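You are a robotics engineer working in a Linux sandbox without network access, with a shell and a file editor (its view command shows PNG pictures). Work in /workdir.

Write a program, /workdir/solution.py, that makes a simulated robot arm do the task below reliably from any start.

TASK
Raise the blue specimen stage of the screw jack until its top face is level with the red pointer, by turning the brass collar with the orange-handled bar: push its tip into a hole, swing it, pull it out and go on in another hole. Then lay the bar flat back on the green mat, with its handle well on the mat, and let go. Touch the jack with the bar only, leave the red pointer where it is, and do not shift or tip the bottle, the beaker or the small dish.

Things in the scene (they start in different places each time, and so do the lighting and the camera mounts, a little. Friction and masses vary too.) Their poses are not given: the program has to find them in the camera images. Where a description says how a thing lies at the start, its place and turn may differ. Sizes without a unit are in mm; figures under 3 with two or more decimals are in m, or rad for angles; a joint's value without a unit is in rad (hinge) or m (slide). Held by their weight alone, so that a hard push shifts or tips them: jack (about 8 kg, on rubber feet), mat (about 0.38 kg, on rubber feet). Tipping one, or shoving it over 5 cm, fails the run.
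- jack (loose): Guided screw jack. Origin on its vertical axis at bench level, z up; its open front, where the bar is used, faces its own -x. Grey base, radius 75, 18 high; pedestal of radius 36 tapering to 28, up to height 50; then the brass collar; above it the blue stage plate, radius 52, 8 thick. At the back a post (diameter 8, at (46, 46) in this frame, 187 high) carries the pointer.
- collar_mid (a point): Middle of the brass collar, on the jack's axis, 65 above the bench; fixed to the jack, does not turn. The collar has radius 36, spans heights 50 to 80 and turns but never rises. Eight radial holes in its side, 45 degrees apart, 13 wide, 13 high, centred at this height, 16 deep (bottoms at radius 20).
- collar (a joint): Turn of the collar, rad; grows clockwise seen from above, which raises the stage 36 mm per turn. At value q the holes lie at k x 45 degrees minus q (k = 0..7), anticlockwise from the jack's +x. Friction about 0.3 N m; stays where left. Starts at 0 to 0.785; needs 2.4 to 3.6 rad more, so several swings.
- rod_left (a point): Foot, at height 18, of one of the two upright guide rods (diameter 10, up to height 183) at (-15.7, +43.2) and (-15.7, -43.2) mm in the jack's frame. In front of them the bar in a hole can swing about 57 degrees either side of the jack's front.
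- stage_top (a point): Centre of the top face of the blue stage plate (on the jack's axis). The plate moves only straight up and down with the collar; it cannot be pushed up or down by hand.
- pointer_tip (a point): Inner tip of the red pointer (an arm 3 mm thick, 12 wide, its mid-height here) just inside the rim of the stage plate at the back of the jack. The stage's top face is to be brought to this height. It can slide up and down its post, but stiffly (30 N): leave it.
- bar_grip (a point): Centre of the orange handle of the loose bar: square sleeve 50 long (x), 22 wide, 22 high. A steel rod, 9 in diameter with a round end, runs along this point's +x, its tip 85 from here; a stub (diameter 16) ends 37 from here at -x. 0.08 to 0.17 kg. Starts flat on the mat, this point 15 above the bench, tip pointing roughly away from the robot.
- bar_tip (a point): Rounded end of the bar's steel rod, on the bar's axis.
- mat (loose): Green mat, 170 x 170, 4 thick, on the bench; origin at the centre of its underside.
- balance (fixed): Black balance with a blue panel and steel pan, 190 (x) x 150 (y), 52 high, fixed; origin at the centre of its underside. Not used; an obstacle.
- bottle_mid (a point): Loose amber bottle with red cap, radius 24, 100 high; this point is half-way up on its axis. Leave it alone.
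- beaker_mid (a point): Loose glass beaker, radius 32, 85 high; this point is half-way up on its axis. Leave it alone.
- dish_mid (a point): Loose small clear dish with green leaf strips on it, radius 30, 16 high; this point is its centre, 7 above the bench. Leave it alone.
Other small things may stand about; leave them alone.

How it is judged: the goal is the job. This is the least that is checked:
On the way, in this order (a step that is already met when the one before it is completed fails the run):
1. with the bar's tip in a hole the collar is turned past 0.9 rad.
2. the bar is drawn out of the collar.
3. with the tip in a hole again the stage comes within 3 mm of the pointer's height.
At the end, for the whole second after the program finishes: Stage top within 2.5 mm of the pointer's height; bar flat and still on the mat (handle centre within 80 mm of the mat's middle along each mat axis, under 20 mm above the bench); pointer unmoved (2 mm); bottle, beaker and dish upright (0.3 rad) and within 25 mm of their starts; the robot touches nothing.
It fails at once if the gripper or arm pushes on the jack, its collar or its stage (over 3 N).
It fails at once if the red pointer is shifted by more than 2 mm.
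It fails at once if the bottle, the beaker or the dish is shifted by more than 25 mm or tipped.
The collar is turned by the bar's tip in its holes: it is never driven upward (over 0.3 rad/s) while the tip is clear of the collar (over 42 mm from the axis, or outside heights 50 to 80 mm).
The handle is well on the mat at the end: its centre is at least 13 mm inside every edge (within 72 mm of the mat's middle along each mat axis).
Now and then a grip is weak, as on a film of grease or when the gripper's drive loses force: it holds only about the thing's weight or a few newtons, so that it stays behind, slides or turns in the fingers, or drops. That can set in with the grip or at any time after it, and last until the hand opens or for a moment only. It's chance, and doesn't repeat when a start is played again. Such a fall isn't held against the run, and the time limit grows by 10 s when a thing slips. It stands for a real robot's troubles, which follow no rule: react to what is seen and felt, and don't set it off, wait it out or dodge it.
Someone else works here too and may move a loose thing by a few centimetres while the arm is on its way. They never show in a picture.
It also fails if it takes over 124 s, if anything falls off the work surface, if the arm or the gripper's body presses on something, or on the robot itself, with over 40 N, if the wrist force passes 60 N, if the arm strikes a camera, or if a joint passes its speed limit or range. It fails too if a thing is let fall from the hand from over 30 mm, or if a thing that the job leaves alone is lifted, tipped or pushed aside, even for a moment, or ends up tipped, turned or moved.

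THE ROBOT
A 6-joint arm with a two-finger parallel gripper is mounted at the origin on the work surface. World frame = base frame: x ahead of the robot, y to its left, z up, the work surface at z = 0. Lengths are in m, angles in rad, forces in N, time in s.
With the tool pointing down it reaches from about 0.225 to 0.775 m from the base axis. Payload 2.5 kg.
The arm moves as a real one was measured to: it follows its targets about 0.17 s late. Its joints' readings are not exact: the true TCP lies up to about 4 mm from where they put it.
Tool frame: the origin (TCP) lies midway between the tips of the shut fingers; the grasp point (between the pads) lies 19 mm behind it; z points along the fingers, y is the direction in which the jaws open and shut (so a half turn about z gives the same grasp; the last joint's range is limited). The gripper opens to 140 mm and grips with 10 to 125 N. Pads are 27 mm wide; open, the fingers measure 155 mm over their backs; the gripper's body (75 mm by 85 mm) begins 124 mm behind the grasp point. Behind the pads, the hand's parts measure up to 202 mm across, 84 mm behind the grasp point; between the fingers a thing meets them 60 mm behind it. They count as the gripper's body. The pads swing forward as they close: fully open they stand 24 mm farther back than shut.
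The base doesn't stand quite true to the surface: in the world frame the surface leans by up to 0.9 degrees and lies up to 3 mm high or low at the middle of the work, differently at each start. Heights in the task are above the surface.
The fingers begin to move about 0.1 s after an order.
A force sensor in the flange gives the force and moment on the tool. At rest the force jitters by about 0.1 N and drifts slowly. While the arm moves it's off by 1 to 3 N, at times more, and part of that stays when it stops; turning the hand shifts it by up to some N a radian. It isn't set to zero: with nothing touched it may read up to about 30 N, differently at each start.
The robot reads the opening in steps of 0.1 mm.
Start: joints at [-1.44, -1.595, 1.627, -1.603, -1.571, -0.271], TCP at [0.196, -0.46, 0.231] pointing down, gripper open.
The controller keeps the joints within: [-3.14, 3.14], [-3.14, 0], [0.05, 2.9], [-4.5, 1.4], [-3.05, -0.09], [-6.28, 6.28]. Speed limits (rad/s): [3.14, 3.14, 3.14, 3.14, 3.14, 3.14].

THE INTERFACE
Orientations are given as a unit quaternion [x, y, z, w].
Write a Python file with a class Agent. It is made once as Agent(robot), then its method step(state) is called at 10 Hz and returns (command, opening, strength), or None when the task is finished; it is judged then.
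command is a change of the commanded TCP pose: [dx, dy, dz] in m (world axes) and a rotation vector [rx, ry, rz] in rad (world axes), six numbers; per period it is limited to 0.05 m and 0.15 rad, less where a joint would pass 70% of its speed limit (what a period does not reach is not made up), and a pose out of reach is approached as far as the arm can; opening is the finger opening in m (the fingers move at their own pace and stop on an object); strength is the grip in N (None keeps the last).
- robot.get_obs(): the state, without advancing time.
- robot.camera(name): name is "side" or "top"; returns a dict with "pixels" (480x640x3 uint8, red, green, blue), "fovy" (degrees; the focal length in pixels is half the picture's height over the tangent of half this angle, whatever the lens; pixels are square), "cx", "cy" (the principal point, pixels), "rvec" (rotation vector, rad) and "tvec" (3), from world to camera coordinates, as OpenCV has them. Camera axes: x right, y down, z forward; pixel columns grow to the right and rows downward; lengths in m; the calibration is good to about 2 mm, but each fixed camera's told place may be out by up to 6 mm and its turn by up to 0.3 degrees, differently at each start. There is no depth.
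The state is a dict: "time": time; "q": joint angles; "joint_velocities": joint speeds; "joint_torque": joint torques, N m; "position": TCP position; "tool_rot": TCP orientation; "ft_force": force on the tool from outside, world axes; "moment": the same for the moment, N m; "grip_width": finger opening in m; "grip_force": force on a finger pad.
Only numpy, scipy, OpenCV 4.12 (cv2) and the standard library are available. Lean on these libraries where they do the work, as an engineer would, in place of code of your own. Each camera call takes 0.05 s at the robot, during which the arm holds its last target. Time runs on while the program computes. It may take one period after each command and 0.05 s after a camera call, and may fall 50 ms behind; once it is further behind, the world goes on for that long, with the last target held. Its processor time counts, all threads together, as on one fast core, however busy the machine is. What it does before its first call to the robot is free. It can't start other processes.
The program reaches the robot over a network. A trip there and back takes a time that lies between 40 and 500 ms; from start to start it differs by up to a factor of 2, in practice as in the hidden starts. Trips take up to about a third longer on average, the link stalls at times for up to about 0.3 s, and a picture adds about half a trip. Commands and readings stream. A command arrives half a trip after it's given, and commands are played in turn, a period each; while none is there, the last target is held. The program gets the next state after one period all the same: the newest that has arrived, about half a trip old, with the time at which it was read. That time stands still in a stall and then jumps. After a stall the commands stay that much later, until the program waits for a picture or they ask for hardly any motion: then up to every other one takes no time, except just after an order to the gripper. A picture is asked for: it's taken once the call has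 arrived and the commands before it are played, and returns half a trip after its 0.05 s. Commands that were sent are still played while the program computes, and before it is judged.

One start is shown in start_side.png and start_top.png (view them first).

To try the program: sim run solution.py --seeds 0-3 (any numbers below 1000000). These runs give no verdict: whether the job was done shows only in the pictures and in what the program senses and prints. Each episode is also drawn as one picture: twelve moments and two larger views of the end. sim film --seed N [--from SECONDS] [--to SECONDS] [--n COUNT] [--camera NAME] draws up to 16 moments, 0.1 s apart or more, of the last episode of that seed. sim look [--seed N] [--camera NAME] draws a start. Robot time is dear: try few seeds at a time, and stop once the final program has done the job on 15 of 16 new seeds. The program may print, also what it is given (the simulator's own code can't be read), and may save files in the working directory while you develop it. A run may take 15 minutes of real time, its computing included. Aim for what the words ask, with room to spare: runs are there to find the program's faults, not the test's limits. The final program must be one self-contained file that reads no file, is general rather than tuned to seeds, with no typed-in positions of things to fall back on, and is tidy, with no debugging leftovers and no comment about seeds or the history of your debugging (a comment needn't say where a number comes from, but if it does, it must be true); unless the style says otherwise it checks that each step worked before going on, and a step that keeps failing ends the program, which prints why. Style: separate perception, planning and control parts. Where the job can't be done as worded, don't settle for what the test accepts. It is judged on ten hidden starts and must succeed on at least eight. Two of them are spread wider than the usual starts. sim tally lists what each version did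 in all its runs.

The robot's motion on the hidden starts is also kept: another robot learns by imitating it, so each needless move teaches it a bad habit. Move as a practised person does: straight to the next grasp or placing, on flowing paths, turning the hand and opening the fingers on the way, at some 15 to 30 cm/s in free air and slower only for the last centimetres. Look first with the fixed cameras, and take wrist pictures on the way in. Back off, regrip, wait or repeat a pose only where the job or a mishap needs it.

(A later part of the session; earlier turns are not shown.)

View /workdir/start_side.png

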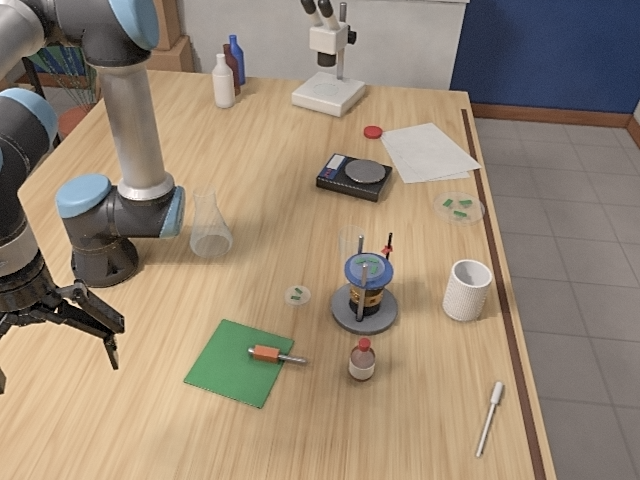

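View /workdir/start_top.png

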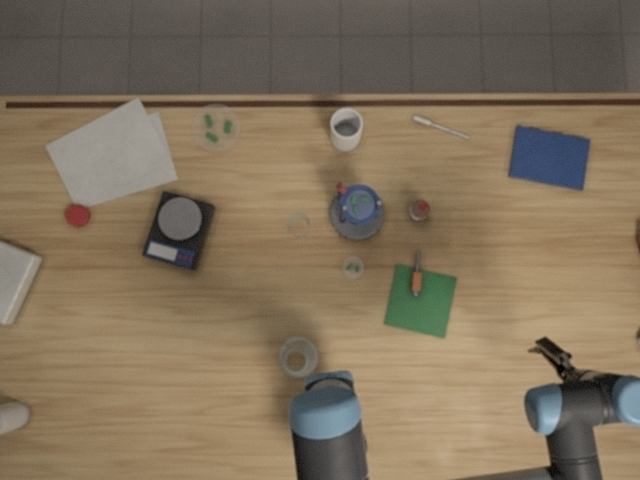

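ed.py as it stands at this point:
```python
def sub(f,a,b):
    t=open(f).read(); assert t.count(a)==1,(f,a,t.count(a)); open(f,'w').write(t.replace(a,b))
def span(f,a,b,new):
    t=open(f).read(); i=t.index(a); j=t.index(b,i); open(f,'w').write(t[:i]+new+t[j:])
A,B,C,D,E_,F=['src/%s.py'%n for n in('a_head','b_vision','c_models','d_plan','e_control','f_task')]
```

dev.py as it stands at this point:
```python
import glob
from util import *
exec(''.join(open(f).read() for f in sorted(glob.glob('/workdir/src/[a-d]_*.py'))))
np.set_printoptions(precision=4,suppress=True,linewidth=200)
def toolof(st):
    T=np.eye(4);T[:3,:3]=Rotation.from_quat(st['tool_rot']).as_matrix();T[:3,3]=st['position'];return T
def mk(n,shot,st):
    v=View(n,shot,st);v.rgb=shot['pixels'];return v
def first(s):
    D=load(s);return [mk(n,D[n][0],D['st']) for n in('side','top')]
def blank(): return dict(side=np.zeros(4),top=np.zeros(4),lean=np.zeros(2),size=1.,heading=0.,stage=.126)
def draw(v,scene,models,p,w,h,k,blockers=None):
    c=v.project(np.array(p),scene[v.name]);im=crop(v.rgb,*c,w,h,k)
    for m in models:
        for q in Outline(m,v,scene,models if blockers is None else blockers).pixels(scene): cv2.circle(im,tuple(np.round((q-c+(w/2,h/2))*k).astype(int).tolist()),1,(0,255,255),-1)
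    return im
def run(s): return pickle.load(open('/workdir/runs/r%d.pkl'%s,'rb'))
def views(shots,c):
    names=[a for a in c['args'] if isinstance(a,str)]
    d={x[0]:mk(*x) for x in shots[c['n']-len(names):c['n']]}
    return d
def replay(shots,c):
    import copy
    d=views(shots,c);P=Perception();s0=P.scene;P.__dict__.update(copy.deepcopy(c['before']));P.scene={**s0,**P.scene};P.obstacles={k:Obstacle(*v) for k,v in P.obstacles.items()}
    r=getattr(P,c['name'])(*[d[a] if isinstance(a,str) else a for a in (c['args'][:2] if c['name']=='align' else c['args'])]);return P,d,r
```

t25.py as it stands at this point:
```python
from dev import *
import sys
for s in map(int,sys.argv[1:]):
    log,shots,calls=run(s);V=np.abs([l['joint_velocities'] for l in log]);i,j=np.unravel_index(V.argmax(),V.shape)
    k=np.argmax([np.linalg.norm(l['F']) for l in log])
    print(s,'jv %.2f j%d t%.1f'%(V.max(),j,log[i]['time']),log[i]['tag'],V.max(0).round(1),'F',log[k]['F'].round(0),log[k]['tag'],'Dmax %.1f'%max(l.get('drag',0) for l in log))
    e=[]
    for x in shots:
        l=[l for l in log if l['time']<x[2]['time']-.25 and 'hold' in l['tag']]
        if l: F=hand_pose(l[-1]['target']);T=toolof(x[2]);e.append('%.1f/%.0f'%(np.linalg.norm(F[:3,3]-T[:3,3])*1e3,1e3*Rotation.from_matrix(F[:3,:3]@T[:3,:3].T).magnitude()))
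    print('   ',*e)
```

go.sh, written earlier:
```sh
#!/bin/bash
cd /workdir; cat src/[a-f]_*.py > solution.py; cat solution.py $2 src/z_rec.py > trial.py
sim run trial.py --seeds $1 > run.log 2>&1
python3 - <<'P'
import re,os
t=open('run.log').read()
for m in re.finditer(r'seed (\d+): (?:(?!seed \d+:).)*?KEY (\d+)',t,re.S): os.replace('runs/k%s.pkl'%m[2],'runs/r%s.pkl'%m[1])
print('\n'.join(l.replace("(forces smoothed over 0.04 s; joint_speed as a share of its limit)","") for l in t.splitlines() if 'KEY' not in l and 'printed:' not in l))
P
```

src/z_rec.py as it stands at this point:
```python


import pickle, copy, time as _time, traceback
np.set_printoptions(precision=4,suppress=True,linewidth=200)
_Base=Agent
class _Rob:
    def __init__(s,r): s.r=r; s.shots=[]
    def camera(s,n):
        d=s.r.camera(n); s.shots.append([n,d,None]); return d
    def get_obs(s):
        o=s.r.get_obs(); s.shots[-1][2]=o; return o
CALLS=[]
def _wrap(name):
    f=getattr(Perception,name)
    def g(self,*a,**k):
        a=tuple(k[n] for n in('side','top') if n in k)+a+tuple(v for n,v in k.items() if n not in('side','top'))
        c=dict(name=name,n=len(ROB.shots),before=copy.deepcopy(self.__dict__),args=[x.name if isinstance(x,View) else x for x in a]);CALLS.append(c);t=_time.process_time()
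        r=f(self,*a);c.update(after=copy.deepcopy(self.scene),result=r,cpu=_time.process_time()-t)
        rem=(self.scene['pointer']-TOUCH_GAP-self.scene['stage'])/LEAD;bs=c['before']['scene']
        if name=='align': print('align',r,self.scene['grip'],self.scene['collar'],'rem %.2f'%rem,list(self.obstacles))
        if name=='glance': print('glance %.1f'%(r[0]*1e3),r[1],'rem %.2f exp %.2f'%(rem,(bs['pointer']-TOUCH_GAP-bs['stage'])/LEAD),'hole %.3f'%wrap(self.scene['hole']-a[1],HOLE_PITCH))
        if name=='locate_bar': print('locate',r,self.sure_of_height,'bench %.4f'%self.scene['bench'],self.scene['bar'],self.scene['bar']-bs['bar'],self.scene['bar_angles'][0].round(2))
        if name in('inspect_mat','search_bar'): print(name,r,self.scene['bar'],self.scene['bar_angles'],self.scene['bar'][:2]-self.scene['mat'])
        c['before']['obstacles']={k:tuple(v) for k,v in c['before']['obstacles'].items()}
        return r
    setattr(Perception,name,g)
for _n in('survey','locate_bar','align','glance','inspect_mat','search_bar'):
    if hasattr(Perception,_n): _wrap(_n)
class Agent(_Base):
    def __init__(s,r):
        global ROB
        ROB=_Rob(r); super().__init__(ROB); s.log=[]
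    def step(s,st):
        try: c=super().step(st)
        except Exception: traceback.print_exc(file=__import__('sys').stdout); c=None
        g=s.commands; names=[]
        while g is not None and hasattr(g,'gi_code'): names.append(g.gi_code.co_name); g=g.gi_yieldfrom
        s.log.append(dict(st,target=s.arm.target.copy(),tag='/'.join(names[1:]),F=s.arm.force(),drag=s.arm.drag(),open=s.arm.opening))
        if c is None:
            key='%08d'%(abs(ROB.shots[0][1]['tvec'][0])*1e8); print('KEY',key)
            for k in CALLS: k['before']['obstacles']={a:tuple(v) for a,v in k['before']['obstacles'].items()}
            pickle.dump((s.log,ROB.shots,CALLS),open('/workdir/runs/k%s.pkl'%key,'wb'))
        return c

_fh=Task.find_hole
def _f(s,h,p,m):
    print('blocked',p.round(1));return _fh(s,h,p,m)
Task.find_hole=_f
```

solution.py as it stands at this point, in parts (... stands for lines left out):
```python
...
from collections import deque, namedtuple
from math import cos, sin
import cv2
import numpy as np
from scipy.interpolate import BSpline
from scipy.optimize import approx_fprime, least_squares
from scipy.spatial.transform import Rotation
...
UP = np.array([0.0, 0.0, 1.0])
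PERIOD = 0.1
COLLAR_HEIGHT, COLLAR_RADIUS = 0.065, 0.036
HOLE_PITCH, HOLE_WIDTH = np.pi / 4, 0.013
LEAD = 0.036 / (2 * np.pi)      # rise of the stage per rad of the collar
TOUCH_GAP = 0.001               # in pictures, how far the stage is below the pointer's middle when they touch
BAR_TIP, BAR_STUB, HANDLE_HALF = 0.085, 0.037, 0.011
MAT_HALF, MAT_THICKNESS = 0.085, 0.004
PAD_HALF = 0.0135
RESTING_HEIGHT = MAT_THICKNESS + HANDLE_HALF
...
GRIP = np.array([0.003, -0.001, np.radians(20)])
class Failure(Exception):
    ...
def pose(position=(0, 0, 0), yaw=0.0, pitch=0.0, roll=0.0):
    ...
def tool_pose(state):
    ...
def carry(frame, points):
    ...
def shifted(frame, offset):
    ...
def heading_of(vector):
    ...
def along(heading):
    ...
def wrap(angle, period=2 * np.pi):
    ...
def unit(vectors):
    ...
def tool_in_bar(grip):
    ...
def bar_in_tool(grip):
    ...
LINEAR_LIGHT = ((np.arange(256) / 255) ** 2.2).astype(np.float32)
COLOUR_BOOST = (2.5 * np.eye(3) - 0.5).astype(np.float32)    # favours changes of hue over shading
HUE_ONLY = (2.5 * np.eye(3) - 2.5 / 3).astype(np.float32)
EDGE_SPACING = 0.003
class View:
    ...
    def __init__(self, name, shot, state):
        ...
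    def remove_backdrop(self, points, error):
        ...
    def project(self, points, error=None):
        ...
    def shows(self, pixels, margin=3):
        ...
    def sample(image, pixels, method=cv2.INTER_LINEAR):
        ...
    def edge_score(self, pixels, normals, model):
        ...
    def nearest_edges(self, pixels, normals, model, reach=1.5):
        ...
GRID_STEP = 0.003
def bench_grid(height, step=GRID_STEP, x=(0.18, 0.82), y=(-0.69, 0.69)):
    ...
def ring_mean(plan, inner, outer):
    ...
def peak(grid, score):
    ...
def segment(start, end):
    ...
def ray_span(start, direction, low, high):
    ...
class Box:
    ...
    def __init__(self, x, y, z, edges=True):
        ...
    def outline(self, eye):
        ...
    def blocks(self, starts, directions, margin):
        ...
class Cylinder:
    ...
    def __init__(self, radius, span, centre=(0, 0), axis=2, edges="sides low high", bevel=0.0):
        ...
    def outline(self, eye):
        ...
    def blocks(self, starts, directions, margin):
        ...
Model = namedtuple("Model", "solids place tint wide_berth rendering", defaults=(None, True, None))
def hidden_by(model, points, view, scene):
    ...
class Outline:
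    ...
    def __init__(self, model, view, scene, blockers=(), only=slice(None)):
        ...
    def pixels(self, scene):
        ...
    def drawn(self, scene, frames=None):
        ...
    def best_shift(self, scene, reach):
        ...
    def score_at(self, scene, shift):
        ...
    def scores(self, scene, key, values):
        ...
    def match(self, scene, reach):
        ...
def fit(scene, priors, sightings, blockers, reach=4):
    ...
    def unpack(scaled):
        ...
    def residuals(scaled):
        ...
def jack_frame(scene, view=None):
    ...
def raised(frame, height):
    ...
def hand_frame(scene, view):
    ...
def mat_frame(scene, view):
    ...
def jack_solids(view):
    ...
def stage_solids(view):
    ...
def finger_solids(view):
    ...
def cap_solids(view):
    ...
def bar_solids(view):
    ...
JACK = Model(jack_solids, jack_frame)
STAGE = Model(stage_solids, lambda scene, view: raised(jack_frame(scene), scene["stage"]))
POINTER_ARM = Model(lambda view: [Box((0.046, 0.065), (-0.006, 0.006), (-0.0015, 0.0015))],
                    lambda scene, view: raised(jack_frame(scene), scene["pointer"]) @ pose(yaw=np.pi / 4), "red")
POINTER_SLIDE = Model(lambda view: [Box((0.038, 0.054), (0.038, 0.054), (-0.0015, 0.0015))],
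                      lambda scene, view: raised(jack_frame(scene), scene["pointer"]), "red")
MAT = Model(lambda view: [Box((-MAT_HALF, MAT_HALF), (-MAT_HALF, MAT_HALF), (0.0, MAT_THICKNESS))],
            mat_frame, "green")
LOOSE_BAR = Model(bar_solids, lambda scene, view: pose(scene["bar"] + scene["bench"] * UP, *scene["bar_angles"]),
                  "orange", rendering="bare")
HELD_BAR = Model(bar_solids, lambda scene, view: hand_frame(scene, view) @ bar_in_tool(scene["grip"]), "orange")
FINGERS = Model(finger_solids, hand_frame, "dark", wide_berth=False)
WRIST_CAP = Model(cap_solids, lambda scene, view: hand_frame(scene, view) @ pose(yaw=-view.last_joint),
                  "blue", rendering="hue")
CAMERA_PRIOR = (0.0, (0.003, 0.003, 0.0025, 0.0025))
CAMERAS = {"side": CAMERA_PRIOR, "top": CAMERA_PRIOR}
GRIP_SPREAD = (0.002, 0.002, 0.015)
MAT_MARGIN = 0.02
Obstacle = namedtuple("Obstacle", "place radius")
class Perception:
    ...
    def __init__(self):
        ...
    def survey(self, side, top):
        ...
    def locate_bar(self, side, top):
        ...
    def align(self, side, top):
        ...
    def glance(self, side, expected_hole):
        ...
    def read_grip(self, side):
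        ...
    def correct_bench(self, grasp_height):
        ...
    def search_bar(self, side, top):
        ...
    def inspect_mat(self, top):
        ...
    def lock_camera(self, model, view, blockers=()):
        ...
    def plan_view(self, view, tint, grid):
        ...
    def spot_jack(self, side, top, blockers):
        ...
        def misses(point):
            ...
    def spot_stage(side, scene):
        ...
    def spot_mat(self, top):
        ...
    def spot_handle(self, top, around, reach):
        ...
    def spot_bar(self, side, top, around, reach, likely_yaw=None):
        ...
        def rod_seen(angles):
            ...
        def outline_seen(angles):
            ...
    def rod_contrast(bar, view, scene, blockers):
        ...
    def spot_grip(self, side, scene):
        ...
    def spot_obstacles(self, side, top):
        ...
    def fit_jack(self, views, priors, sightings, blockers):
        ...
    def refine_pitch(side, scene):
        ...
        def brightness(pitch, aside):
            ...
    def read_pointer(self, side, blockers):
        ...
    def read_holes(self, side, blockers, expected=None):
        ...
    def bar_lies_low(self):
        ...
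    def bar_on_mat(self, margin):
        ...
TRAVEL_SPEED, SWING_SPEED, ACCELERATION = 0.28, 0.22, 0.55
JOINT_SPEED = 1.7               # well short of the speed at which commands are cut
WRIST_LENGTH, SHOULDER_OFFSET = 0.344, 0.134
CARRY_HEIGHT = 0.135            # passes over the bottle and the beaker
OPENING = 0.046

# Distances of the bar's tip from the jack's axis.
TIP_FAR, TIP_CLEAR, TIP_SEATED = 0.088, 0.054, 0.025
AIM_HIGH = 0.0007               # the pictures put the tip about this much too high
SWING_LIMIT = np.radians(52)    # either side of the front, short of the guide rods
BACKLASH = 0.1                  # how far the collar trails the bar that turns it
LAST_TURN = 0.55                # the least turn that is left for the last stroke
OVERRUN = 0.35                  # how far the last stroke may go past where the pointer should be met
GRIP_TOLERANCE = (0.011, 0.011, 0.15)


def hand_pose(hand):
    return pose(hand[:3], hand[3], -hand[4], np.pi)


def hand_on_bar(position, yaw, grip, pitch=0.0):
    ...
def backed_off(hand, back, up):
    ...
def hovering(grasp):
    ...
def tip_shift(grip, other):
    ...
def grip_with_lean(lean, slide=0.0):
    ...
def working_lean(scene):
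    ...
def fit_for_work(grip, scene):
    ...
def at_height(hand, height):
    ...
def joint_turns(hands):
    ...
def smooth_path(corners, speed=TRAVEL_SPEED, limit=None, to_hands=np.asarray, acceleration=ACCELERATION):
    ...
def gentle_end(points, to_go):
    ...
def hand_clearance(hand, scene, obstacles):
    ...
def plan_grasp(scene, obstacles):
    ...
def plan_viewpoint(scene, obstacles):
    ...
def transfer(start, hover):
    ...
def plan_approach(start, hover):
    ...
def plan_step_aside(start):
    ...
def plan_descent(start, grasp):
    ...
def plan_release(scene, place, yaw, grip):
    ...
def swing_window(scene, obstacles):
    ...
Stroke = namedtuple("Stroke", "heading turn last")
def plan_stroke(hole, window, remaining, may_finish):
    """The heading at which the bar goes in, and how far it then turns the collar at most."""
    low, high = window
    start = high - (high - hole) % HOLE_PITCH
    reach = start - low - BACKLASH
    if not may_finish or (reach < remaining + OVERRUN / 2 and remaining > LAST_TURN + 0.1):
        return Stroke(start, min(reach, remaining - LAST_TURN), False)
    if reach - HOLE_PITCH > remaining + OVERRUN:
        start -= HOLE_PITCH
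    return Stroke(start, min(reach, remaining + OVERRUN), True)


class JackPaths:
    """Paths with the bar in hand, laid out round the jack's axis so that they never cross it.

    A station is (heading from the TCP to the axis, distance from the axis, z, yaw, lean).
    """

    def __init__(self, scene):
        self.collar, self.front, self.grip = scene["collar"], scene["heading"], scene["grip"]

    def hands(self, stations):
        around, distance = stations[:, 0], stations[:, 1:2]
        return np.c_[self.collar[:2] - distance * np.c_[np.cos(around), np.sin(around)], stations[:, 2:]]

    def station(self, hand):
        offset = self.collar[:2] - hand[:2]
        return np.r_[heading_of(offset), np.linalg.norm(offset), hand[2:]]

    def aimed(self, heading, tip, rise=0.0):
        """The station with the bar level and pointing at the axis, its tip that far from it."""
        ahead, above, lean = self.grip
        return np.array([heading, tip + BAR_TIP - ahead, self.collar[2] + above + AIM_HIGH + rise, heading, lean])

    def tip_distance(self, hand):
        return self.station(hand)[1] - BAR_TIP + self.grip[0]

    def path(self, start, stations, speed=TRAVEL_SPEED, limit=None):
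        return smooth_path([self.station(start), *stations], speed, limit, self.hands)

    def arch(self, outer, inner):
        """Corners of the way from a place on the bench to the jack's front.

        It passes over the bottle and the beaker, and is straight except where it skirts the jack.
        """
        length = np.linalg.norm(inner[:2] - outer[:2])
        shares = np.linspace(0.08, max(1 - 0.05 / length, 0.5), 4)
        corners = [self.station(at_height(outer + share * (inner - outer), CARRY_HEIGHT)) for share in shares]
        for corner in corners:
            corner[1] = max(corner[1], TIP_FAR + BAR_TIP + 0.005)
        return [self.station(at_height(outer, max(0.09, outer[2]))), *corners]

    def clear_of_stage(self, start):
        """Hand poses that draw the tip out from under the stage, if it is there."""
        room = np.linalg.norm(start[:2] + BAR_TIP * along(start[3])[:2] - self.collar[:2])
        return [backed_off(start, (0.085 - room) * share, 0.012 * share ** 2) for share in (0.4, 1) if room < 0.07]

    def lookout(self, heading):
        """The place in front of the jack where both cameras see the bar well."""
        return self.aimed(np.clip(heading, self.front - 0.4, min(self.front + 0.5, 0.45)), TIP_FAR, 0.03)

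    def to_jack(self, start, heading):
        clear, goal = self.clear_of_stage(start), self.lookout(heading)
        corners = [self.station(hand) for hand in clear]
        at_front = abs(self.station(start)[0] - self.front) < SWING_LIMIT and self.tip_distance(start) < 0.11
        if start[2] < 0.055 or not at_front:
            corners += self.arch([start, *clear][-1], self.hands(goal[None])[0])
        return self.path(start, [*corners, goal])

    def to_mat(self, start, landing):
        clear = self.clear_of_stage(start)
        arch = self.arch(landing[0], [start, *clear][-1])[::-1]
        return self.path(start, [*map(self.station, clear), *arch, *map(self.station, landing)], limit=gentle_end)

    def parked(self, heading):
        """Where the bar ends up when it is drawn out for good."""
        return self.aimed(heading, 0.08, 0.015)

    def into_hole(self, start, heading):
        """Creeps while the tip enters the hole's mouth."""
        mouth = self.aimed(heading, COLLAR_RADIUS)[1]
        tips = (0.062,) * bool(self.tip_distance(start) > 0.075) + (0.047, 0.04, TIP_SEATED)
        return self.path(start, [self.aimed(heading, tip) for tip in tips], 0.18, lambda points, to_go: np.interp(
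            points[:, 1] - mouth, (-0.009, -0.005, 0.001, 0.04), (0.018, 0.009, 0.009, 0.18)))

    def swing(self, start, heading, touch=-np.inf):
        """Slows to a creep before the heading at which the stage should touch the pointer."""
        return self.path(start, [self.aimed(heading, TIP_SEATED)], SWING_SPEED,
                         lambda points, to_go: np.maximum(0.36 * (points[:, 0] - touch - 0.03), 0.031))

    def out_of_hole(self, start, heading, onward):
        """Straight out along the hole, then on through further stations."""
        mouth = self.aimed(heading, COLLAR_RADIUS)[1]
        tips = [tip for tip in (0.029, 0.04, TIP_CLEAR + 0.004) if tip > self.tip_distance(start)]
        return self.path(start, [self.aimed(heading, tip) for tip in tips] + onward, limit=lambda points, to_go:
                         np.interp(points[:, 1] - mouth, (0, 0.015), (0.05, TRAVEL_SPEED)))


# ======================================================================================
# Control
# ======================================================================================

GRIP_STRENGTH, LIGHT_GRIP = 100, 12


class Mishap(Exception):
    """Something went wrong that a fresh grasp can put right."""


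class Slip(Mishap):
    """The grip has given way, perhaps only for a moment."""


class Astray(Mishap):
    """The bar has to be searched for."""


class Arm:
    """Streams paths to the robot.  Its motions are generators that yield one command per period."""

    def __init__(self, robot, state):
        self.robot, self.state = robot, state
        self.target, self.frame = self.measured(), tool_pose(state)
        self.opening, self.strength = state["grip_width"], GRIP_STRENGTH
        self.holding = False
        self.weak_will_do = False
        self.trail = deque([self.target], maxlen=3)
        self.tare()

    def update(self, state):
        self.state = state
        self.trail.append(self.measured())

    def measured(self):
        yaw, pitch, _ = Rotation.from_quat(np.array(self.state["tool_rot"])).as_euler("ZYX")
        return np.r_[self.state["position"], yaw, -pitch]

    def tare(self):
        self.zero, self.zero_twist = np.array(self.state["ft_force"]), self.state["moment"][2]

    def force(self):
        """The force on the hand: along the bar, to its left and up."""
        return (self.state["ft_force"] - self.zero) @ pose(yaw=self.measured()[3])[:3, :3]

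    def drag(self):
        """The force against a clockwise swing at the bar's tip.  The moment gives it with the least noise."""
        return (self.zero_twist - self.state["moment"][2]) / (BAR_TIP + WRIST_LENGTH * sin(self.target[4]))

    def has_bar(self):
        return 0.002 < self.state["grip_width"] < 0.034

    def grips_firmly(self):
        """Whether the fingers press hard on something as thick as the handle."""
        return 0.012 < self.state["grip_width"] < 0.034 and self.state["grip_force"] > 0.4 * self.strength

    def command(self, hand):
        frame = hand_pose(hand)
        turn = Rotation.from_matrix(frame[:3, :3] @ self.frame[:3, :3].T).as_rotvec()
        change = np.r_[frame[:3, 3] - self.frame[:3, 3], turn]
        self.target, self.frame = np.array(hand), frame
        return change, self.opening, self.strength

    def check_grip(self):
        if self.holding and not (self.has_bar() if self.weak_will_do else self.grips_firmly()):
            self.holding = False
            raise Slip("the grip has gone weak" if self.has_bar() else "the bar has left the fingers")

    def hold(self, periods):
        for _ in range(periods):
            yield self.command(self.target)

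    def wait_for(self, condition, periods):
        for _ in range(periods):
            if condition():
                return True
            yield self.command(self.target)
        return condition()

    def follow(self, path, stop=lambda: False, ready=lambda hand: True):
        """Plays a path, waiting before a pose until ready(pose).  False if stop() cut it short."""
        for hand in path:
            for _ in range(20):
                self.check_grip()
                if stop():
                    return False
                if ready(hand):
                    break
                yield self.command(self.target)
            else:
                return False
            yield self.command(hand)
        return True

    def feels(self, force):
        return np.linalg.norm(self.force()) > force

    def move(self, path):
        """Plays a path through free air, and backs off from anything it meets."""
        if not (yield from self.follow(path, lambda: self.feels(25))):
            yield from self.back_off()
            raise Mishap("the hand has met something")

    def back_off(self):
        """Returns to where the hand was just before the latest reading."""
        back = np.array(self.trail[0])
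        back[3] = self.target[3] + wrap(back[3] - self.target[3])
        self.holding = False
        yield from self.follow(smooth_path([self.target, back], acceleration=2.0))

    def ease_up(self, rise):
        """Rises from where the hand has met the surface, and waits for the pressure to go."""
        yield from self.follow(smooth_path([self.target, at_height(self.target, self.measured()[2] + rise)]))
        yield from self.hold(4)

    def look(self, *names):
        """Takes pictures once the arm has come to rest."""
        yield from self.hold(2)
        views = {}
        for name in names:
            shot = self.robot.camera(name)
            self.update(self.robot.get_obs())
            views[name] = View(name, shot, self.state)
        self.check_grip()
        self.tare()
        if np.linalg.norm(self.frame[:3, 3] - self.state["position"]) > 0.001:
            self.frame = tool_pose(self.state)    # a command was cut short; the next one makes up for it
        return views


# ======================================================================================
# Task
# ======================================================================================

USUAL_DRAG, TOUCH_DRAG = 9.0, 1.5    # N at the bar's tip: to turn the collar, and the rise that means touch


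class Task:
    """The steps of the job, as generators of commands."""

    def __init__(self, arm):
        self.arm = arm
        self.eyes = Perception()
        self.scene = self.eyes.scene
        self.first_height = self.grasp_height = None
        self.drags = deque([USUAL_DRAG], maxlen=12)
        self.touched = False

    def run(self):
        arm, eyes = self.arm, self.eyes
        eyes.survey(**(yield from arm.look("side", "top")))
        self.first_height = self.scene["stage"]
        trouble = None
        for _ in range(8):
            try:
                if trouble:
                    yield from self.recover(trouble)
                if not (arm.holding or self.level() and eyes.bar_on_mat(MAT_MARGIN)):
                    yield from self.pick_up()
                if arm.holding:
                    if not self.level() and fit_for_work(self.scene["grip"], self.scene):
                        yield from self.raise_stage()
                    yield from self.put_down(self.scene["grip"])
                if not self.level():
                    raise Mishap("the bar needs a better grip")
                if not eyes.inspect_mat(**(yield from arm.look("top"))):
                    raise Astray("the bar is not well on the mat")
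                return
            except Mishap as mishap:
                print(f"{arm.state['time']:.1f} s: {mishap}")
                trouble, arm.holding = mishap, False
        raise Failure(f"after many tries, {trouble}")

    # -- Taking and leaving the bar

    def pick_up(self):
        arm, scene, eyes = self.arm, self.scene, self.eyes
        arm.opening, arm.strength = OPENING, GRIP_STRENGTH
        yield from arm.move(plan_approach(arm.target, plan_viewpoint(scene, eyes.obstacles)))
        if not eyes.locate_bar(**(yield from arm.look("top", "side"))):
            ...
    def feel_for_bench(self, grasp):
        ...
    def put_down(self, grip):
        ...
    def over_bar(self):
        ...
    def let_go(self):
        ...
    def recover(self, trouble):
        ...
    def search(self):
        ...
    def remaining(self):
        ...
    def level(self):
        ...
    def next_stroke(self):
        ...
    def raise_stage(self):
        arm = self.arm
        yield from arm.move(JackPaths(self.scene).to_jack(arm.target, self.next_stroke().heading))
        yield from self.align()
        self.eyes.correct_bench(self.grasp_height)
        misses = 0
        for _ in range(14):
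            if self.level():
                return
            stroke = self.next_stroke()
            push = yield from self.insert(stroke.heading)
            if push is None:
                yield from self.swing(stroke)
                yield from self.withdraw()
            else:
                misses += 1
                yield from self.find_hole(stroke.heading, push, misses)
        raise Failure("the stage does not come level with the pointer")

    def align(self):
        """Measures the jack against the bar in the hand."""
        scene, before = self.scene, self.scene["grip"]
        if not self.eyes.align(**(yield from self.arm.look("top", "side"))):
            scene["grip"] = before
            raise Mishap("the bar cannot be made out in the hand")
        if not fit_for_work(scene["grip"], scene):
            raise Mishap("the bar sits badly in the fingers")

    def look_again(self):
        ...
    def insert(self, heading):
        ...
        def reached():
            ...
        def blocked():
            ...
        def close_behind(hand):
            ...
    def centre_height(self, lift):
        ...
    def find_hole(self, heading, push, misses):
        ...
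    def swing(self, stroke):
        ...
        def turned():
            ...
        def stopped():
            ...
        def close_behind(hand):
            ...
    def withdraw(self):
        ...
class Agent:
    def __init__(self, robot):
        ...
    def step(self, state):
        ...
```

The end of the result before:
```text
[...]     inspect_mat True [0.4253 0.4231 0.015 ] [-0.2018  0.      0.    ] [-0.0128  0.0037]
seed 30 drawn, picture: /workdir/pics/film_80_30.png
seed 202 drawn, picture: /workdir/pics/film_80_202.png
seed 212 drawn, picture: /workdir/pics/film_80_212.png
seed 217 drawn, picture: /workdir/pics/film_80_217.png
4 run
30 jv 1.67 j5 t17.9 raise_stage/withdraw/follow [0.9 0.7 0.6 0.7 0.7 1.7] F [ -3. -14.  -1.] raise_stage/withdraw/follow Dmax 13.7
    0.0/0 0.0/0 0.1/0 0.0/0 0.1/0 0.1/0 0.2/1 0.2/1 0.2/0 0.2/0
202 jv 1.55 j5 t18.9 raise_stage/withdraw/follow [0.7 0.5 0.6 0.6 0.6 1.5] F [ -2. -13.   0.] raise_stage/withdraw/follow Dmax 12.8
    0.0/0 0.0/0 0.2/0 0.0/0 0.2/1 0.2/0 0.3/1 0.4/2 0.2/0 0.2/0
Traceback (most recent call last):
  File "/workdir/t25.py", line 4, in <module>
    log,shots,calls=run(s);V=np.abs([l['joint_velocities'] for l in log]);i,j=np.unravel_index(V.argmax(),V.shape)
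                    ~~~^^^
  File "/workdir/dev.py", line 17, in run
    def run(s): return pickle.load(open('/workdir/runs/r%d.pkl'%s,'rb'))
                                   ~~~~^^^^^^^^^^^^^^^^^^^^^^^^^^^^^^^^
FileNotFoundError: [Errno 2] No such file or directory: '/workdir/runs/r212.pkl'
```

```bash
cd /workdir && python3 - <<'P'
from ed import *
sub('src/z_rec.py',"        if c is None:\n","        if st['time']>CUT: c=None\n        if c is None:\n")
sub('src/z_rec.py',"CALLS=[]","CALLS=[];CUT=globals().get('CUT',120)")
P
cp pics/film_80_212.png z2.png; echo "CUT=50" > x2.py; ./go.sh 212 x2.py
```

View /workdir/z2.png

```text
seed 212: ran (51.59 s, 0.82 s of it while the program computed)
  peaks : {'wrist_N': 11.8, 'joint_speed': 0.53}
    locate True True bench 0.0045 [0.4991 0.3607 0.015 ] [-0.0081  0.0106 -0.    ] 0.26
    align True [ 0.0024 -0.0037  0.3829] [0.523  0.0043 0.0719] rem 2.83 ['bottle']
    glance 0.1 [ 0.0019 -0.0014  0.4126] rem 1.42 exp 1.29 hole 0.070
    glance 0.2 [ 0.0014 -0.0044  0.3934] rem -0.19 exp -0.22 hole 0.080
    glance 0.1 [ 0.     -0.0004  0.3837] rem -0.19 exp -0.35 hole 0.144
    glance 0.2 [ 0.0001 -0.0022  0.3986] rem -0.20 exp -0.35 hole 0.144
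seed 212 drawn, picture: /workdir/pics/film_81_212.png
1 run
```

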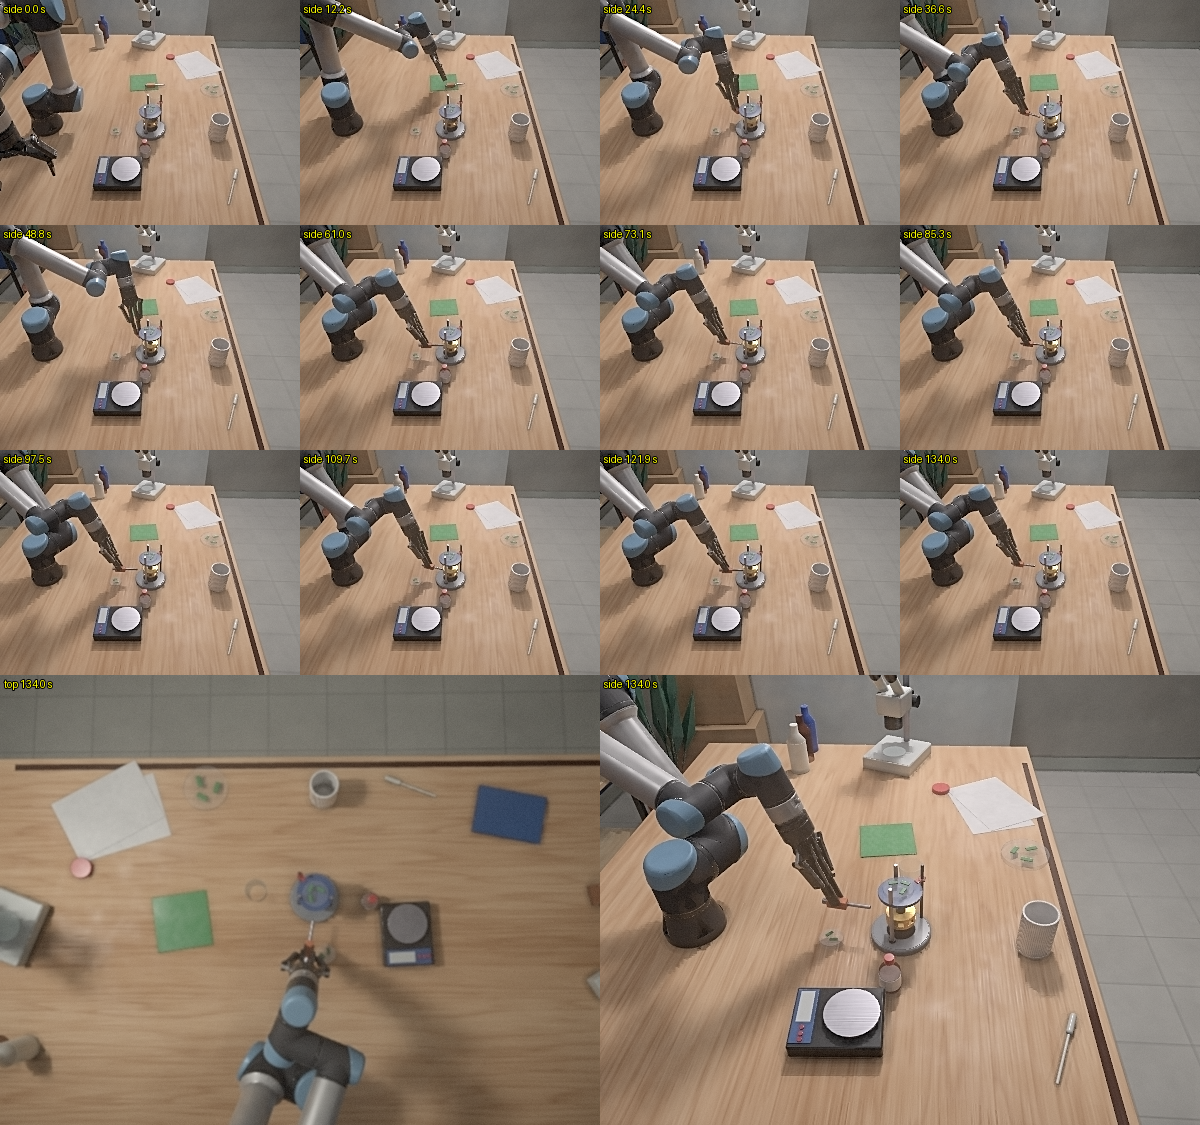

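```bash
cd /workdir && python3 - <<'P'
from dev import *
np.set_printoptions(precision=1)
log,shots,calls=run(212)
ims=[]
for c in calls:
    if c['name'] in('survey','align','glance'):
        sc=c['after'];d=views(shots,c)
        print(c['name'],'stage %.1f ptr %.1f'%(sc['stage']*1e3,sc['pointer']*1e3),np.array(c['before']['pointer_readings'])*1e3,'hd %.2f hole %.2f'%(sc['heading'],sc['hole']))
        p=(raised(jack_frame(sc),sc['pointer'])@[.02,.02,-.01,1])[:3]
        ims.append(np.vstack([draw(d['side'],sc,m,p,70,60,6) for m in([],[STAGE,POINTER_ARM,POINTER_SLIDE])]))
save('z.png',np.hstack(ims[:5]))
for l in log[::2]:
    if 'swing' in l['tag']: print('%.1f cmd %.3f meas %.3f'%(l['time'],l['target'][3],Rotation.from_quat(l['tool_rot']).as_euler('ZYX')[0]),l['F'],'D %.1f'%l['drag'])
P
```

View /workdir/z.png

```text
survey stage 127.7 ptr 144.9 [] hd -0.07 hole 0.73
align stage 127.9 ptr 145.1 [144.9] hd -0.07 hole 0.74
glance stage 136.0 ptr 145.1 [144.9 145.3] hd -0.07 hole 0.05
glance stage 145.2 ptr 145.1 [144.9 145.3] hd -0.07 hole 0.06
glance stage 145.2 ptr 145.1 [144.9 145.3] hd -0.07 hole 0.04
glance stage 145.3 ptr 145.1 [144.9 145.3] hd -0.07 hole 0.03
15.7 cmd 0.697 meas 0.740 [-1.8  2.8 -0.3] D -1.9
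15.9 cmd 0.567 meas 0.740 [-1.6  2.5 -0.9] D -2.3
16.1 cmd 0.394 meas 0.731 [-2.1  1.1 -0.5] D -1.4
16.1 cmd 0.220 meas 0.729 [-1.7  0.8 -0.2] D -1.3
16.5 cmd 0.047 meas 0.587 [-0.6 -0.7 -0.7] D 0.3
16.7 cmd -0.126 meas 0.511 [-0.7 -6.9  0.1] D 5.8
16.8 cmd -0.299 meas 0.417 [ -2.1 -11.8  -0.8] D 9.7
17.1 cmd -0.472 meas 0.204 [ -2.  -10.5  -0.2] D 9.8
17.3 cmd -0.645 meas 0.031 [ -1.2 -12.5   0.8] D 9.6
17.5 cmd -0.808 meas -0.164 [ -2.1 -11.   -0.8] D 9.6
17.7 cmd -0.894 meas -0.323 [ -1.5 -11.2   0.9] D 9.5
24.0 cmd 0.825 meas 0.835 [-0.3 -1.   0.1] D -0.0
24.2 cmd 0.740 meas 0.835 [-0.6  0.  -0.2] D 0.1
24.4 cmd 0.579 meas 0.835 [-0.5 -1.2 -0.1] D -0.0
24.6 cmd 0.407 meas 0.813 [-0.7 -1.6  0.7] D 0.0
24.8 cmd 0.235 meas 0.727 [-0.3 -3.9 -0.1] D 2.4
25.0 cmd 0.063 meas 0.568 [ -1.5 -10.5  -0.4] D 9.7
25.2 cmd -0.106 meas 0.434 [ -3.4 -10.9  -0.1] D 9.5
25.4 cmd -0.241 meas 0.227 [ -1.8 -12.    0.1] D 9.3
25.6 cmd -0.344 meas 0.062 [ -1.5 -11.2   0.5] D 9.3
25.8 cmd -0.421 meas -0.077 [ -2.5 -10.6  -0.1] D 9.1
26.0 cmd -0.480 meas -0.238 [ -1.2 -10.    1. ] D 9.0
26.2 cmd -0.524 meas -0.345 [ -1.6 -10.4   0.1] D 8.7
26.4 cmd -0.557 meas -0.422 [ -1.4 -10.3   0. ] D 8.5
26.6 cmd -0.583 meas -0.481 [-1.5 -9.6 -0.3] D 8.5
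26.8 cmd -0.607 meas -0.521 [-0.9 -9.6  0.1] D 8.4
27.0 cmd -0.631 meas -0.558 [-1.3 -9.4 -0.1] D 8.4
27.2 cmd -0.655 meas -0.584 [-0.6 -9.7  1. ] D 8.4
27.4 cmd -0.680 meas -0.606 [-0.5 -9.   0.8] D 8.4
27.6 cmd -0.704 meas -0.630 [-0.2 -9.  -0. ] D 8.3
27.8 cmd -0.728 meas -0.655 [-0.2 -8.9  0.1] D 8.4
28.0 cmd -0.752 meas -0.679 [-0.9 -9.1  0.1] D 8.4
28.2 cmd -0.776 meas -0.701 [ 0.9 -9.7  0.2] D 8.4
28.4 cmd -0.801 meas -0.729 [ 0.4 -9.2  0.6] D 8.4
28.6 cmd -0.825 meas -0.753 [ 0.8 -9.   0.8] D 8.4
28.8 cmd -0.849 meas -0.776 [ 0.1 -8.8 -0.4] D 8.3
29.0 cmd -0.873 meas -0.802 [-0.9 -9.2  0.4] D 8.3
29.2 cmd -0.897 meas -0.826 [-0.7 -8.7  0.3] D 8.4
29.4 cmd -0.905 meas -0.850 [-0.4 -7.8  1.2] D 8.4
29.6 cmd -0.905 meas -0.874 [-0.8 -8.4  0.2] D 8.4
29.8 cmd -0.905 meas -0.895 [-0.9 -8.7  1.1] D 8.3
35.3 cmd 0.052 meas 0.060 [-0.1 -0.4  0.5] D -0.7
35.4 cmd 0.028 meas 0.060 [-0.4 -0.1  0.6] D -1.0
35.6 cmd 0.004 meas 0.059 [-0.4 -0.4  0.4] D -1.1
35.9 cmd -0.019 meas 0.044 [-0.2 -1.3  0.6] D -0.1
36.0 cmd -0.043 meas 0.022 [-0.4 -1.7  1.1] D -0.2
36.3 cmd -0.066 meas -0.003 [ 0.9 -2.2  0.4] D -0.1
36.4 cmd -0.090 meas -0.024 [ 0.4 -1.8  0.3] D -0.1
36.7 cmd -0.113 meas -0.050 [ 1.5 -1.6  0.6] D -0.0
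36.8 cmd -0.137 meas -0.071 [ 0.7 -1.6  0.8] D 0.3
37.0 cmd -0.161 meas -0.096 [ 0.7 -3.8  0.3] D 2.2
37.2 cmd -0.184 meas -0.120 [ 0.3 -5.7  0.6] D 4.2
37.4 cmd -0.204 meas -0.143 [-0.9 -9.   0.3] D 6.2
37.7 cmd -0.204 meas -0.169 [-1.  -9.7 -0.2] D 8.5
37.9 cmd -0.204 meas -0.191 [ -1.6 -11.8   0.8] D 9.7
38.1 cmd -0.204 meas -0.204 [ -1.7 -11.8   1. ] D 10.3
42.6 cmd 0.031 meas 0.040 [-0.8  0.   0.1] D -0.5
42.8 cmd 0.007 meas 0.040 [-0.5  0.6  0.3] D -0.5
43.0 cmd -0.016 meas 0.039 [-0.7  0.6  0.6] D -0.7
43.2 cmd -0.040 meas 0.025 [-0.1 -0.4  0.8] D 0.1
43.4 cmd -0.064 meas 0.001 [-0.4 -1.1  0.3] D 0.0
43.6 cmd -0.088 meas -0.022 [ 0.5 -0.4  0.2] D 0.1
43.8 cmd -0.112 meas -0.046 [-0.5 -0.1 -0. ] D 0.1
44.0 cmd -0.136 meas -0.065 [-0.3 -0.4  0.5] D 0.0
44.2 cmd -0.160 meas -0.087 [-0.2 -0.6  0.8] D 0.4
44.4 cmd -0.184 meas -0.112 [-0.2 -2.7  0.2] D 2.2
44.6 cmd -0.208 meas -0.135 [-0.9 -4.9 -0.2] D 4.3
44.8 cmd -0.217 meas -0.158 [-1.9 -6.5  0.8] D 6.3
45.0 cmd -0.217 meas -0.183 [-2.5 -9.6  1.2] D 8.3
45.2 cmd -0.217 meas -0.206 [ -3.5 -12.1   0.5] D 10.4
```

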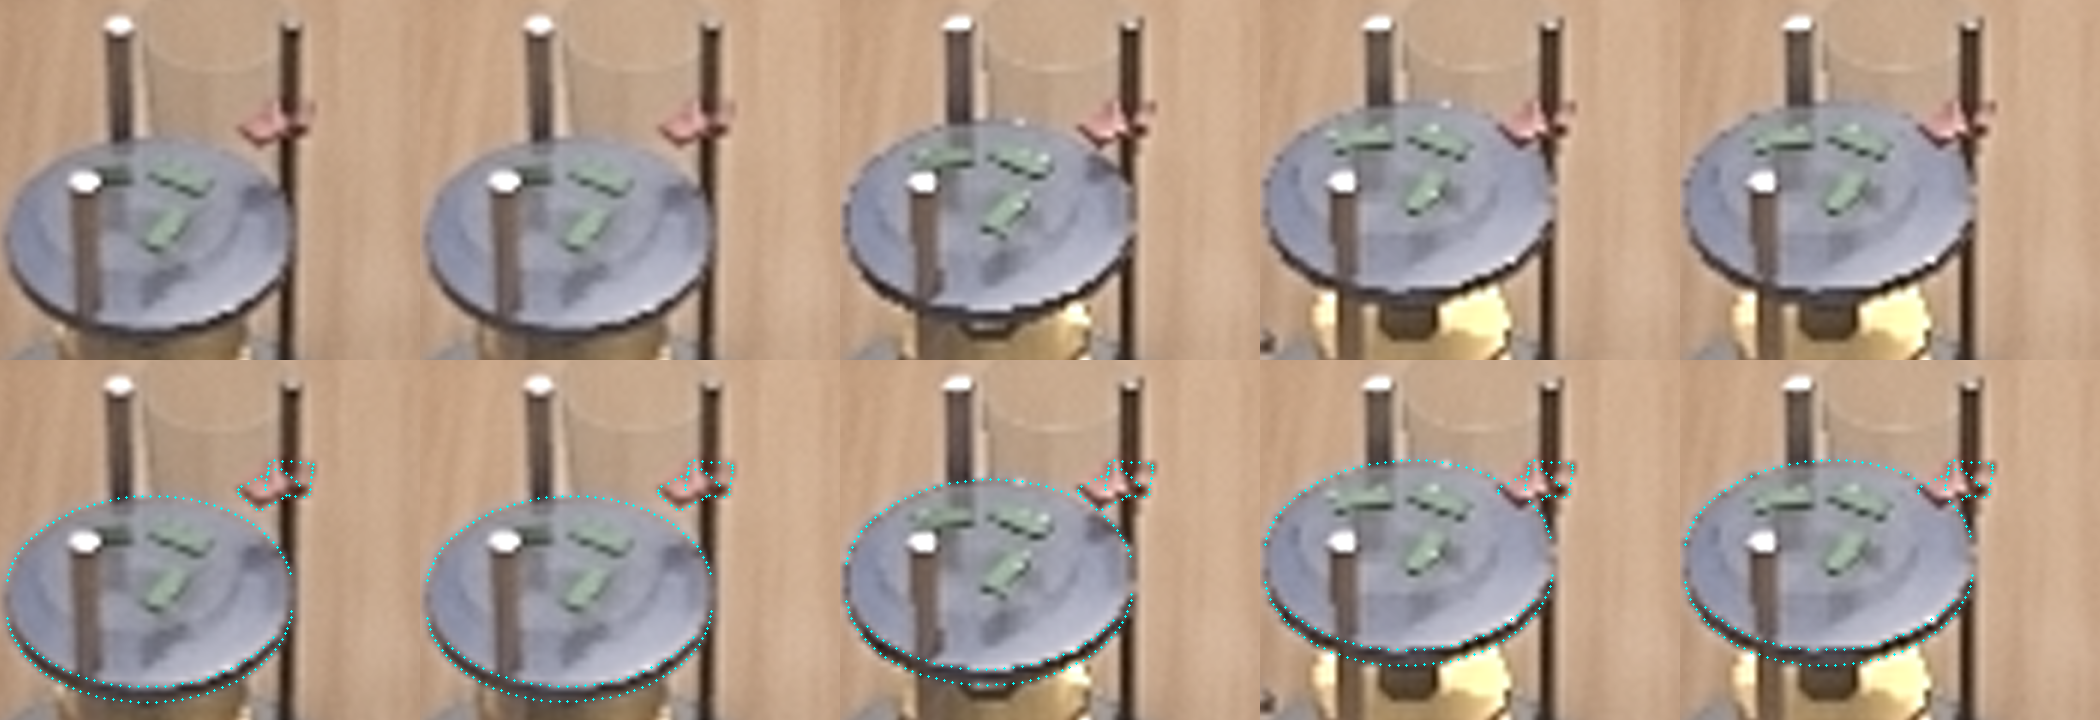

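```bash
cd /workdir && python3 - <<'P'
from ed import *
sub(D,"BACKLASH = 0.1                  #","BACKLASH = 0.12                 #")
sub(D,"GRIP_TOLERANCE =","LEAST_TURN = 0.28               # a shorter stroke may do no more than take up the play\nGRIP_TOLERANCE =")
sub(D,"""    if reach - HOLE_PITCH > remaining + OVERRUN:
        start -= HOLE_PITCH
    return Stroke(start, min(reach, remaining + OVERRUN), True)""","""    turn = max(remaining + OVERRUN, LEAST_TURN)
    if reach - HOLE_PITCH > turn:
        start -= HOLE_PITCH
    return Stroke(start, min(reach, turn), True)""")
span(F,"        misses = 0\n","    def align(self)","""        misses = strokes = 0
        while not self.level():
            if misses > 10:
                raise Failure("the bar's tip does not go into a hole")
            if strokes > 6:
                raise Failure("the stage does not come level with the pointer")
            stroke = self.next_stroke()
            push = yield from self.insert(stroke.heading)
            if push is None:
                strokes += 1
                yield from self.swing(stroke)
                yield from self.withdraw()
            else:
                misses += 1
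                yield from self.find_hole(stroke.heading, push, misses)

""")
P
./go.sh 212,216; python3 t25.py 212 216;  python3 - <<'P'
from dev import *
np.set_printoptions(precision=1)
for s in (212,216):
  log,shots,calls=run(s)
  i=max(i for i,l in enumerate(log) if 'swing' in l['tag'])
  print(s,[round(l['drag'],1) for l in log[i-14:i+12]])
P
```

```text
seed 212: ran (60.21 s, 1.02 s of it while the program computed)
  peaks : {'wrist_N': 13.58, 'joint_speed': 0.53}
    locate True True bench 0.0048 [0.4989 0.3604 0.015 ] [-0.0083  0.0103 -0.    ] 0.26
    align True [ 0.002  -0.0036  0.377 ] [0.5229 0.0039 0.0724] rem 2.84 ['bottle']
    glance 0.1 [ 0.0026 -0.0039  0.4275] rem 1.43 exp 1.31 hole 0.101
    glance 0.1 [ 0.0021 -0.0029  0.3926] rem 0.65 exp 0.55 hole 0.087
    glance 0.2 [ 0.0005 -0.0044  0.395 ] rem -0.19 exp -0.22 hole 0.061
    glance 0.1 [ 0.0004 -0.0032  0.3816] rem -0.23 exp -0.36 hole 0.110
    inspect_mat True [0.4418 0.4038 0.015 ] [-0.1264  0.      0.    ] [-0.0111 -0.0031]
seed 216: ran (44.5 s, 0.87 s of it while the program computed)
  peaks : {'wrist_N': 14.63, 'joint_speed': 0.5}
    locate True True bench 0.0023 [0.4472 0.2237 0.015 ] [0.0008 0.0083 0.    ] -0.06
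    align True [ 0.0032 -0.0036  0.3661] [ 0.6312 -0.0766  0.0712] rem 2.73 ['bottle', 'beaker']
    glance 0.0 [ 0.0044 -0.0024  0.3921] rem 1.69 exp 1.67 hole 0.031
    glance 0.0 [ 0.0042 -0.0036  0.3969] rem 0.60 exp 0.55 hole 0.060
    glance 0.0 [ 0.0017 -0.0028  0.3728] rem -0.19 exp -0.25 hole 0.016
    inspect_mat True [0.4396 0.2769 0.015 ] [-0.2681  0.      0.    ] [-0.0107  0.0006]
seed 212 drawn, picture: /workdir/pics/film_83_212.png
seed 216 drawn, picture: /workdir/pics/film_83_216.png
2 run
212 jv 1.67 j5 t21.1 raise_stage/withdraw/follow [1.3 0.8 0.6 0.8 0.6 1.7] F [ -3. -14.   1.] raise_stage/withdraw/follow Dmax 12.6
    0.0/0 0.0/0 0.1/0 0.0/0 0.3/0 0.2/0 0.3/2 0.2/1 0.2/1 0.2/0 0.1/0
216 jv 1.57 j5 t19.1 raise_stage/withdraw/follow [1.  0.5 0.6 0.9 0.6 1.6] F [ -1. -17.   1.] raise_stage/withdraw/follow Dmax 13.3
    0.0/0 0.0/0 0.1/0 0.0/0 0.2/0 0.1/0 0.2/1 0.2/1 0.3/0 0.1/0
212 [np.float64(0.1), np.float64(0.0), np.float64(0.0), np.float64(1.1), np.float64(2.0), np.float64(3.1), np.float64(4.1), np.float64(5.0), np.float64(6.0), np.float64(7.2), np.float64(8.3), np.float64(9.2), np.float64(9.4), np.float64(9.8), np.float64(10.3), np.float64(10.7), np.float64(11.2), np.float64(11.7), np.float64(12.2), np.float64(12.6), np.float64(12.2), np.float64(11.1), np.float64(9.0), np.float64(7.6), np.float64(5.8), np.float64(4.3)]
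216 [np.float64(8.9), np.float64(8.9), np.float64(8.9), np.float64(8.9), np.float64(8.8), np.float64(8.8), np.float64(8.8), np.float64(8.8), np.float64(8.7), np.float64(8.8), np.float64(8.7), np.float64(9.2), np.float64(9.6), np.float64(10.2), np.float64(10.6), np.float64(11.2), np.float64(11.7), np.float64(12.1), np.float64(12.6), np.float64(13.0), np.float64(13.3), np.float64(12.7), np.float64(11.0), np.float64(8.8), np.float64(7.1), np.float64(6.9)]
```

```bash
cd /workdir && python3 - <<'P'
from ed import *
sub(F,"""                    raise Astray("the bar is not well on the mat")
                return
""","""                    raise Astray("the bar is not well on the mat")
                return self.report()
""")
sub(F,"""    # -- Taking and leaving the bar
""","""    def report(self):
        scene = self.scene
        gap, off_centre = scene["pointer"] - scene["stage"], np.linalg.norm(scene["bar"][:2] - scene["mat"])
        print(f"Done: the stage was {'' if self.touched else 'not '}felt to touch the pointer and is seen "
              f"{1000 * gap:.1f} mm below its middle; the handle lies {1000 * off_centre:.0f} mm from the mat's middle")

    # -- Taking and leaving the bar
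""")
P
cat src/[a-f]_*.py > solution.py; awk 'length>120' solution.py; python3 - <<'P'
import re,ast
t=open('/workdir/solution.py').read();tree=ast.parse(t)
names=set()
for n in ast.walk(tree):
    if isinstance(n,(ast.FunctionDef,ast.ClassDef)): names.add(n.name)
    if isinstance(n,ast.Name) and isinstance(n.ctx,ast.Store): names.add(n.id)
    if isinstance(n,ast.Attribute) and isinstance(n.ctx,ast.Store): names.add(n.attr)
    if isinstance(n,ast.alias): names.add(n.asname or n.name)
print([n for n in names if len(re.findall(r'\b%s\b'%n,t))<2])
print(len(t.splitlines()), re.findall(r'(?i)seed|debug|open\(|pickle',t))
P
grep -n '#' solution.py | grep -v '====' | cut -c1-170; tail -c 200 solution.py | cat -A | tail -4
```

```text
['Agent']
1607 []
24:# Geometry
32:LEAD = 0.036 / (2 * np.pi)      # rise of the stage per rad of the collar
33:TOUCH_GAP = 0.001               # in pictures, how far the stage is below the pointer's middle when they touch
39:# A grip is the TCP's place along and above the bar's axis and the hand's backward lean.
40:# Leaning back keeps the wrist clear of the jack and lets the top camera see the bar.
99:# Perception: pictures, solid models and fitting
103:COLOUR_BOOST = (2.5 * np.eye(3) - 0.5).astype(np.float32)    # favours changes of hue over shading
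124:        # Colours as ratios to the bench's, which cancels the tint and strength of the light.
138:            # This camera blurs edges into the shadows beside them.  Shadows have the bench's
139:            # own colour, so most of that colour is taken out.
301:# A rigid model: solids(view) lists its solids, place(scene, view) gives its pose and tint names
302:# its colour.  Edges of other things are not trusted close to a model with a wide berth.
303:# A model that lies next to shadows names a rendering of the picture that does not show them.
304:# A scene is a dict of the numbers that place all the models and correct the two cameras.
414:# Perception: the things in the scene
510:    # -- Looks
581:            grip = scene["grip"]    # the handle is hidden, but the rod is in its place
612:    # -- Rough searches
660:        level = ring_mean(green, 0, 0.06).max()    # glare can make the mat much paler
777:    # -- Measurements
872:# Planning
874:# A hand pose is (x, y, z, yaw, lean) of the TCP; a path is one hand pose per period.
877:JOINT_SPEED = 1.7               # well short of the speed at which commands are cut
879:CARRY_HEIGHT = 0.135            # passes over the bottle and the beaker
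882:# Distances of the bar's tip from the jack's axis.
884:AIM_HIGH = 0.0007               # the pictures put the tip about this much too high
885:SWING_LIMIT = np.radians(52)    # either side of the front, short of the guide rods
886:BACKLASH = 0.12                 # how far the collar trails the bar that turns it
887:LAST_TURN = 0.55                # the least turn that is left for the last stroke
888:OVERRUN = 0.35                  # how far the last stroke may go past where the pointer should be met
889:LEAST_TURN = 0.28               # a shorter stroke may do no more than take up the play
1175:# Control
1301:            self.frame = tool_pose(self.state)    # a command was cut short; the next one makes up for it
1306:# Task
1309:USUAL_DRAG, TOUCH_DRAG = 9.0, 1.5    # N at the bar's tip: to turn the collar, and the rise that means touch
1354:    # -- Taking and leaving the bar
1405:        arm.holding, arm.strength = False, LIGHT_GRIP    # so that the bar can settle flat
1449:    # -- Working the jack
            return next(self.commands, None)$
        except Failure as failure:$
            print(f"Stopped: {failure}")$
            return None$
```

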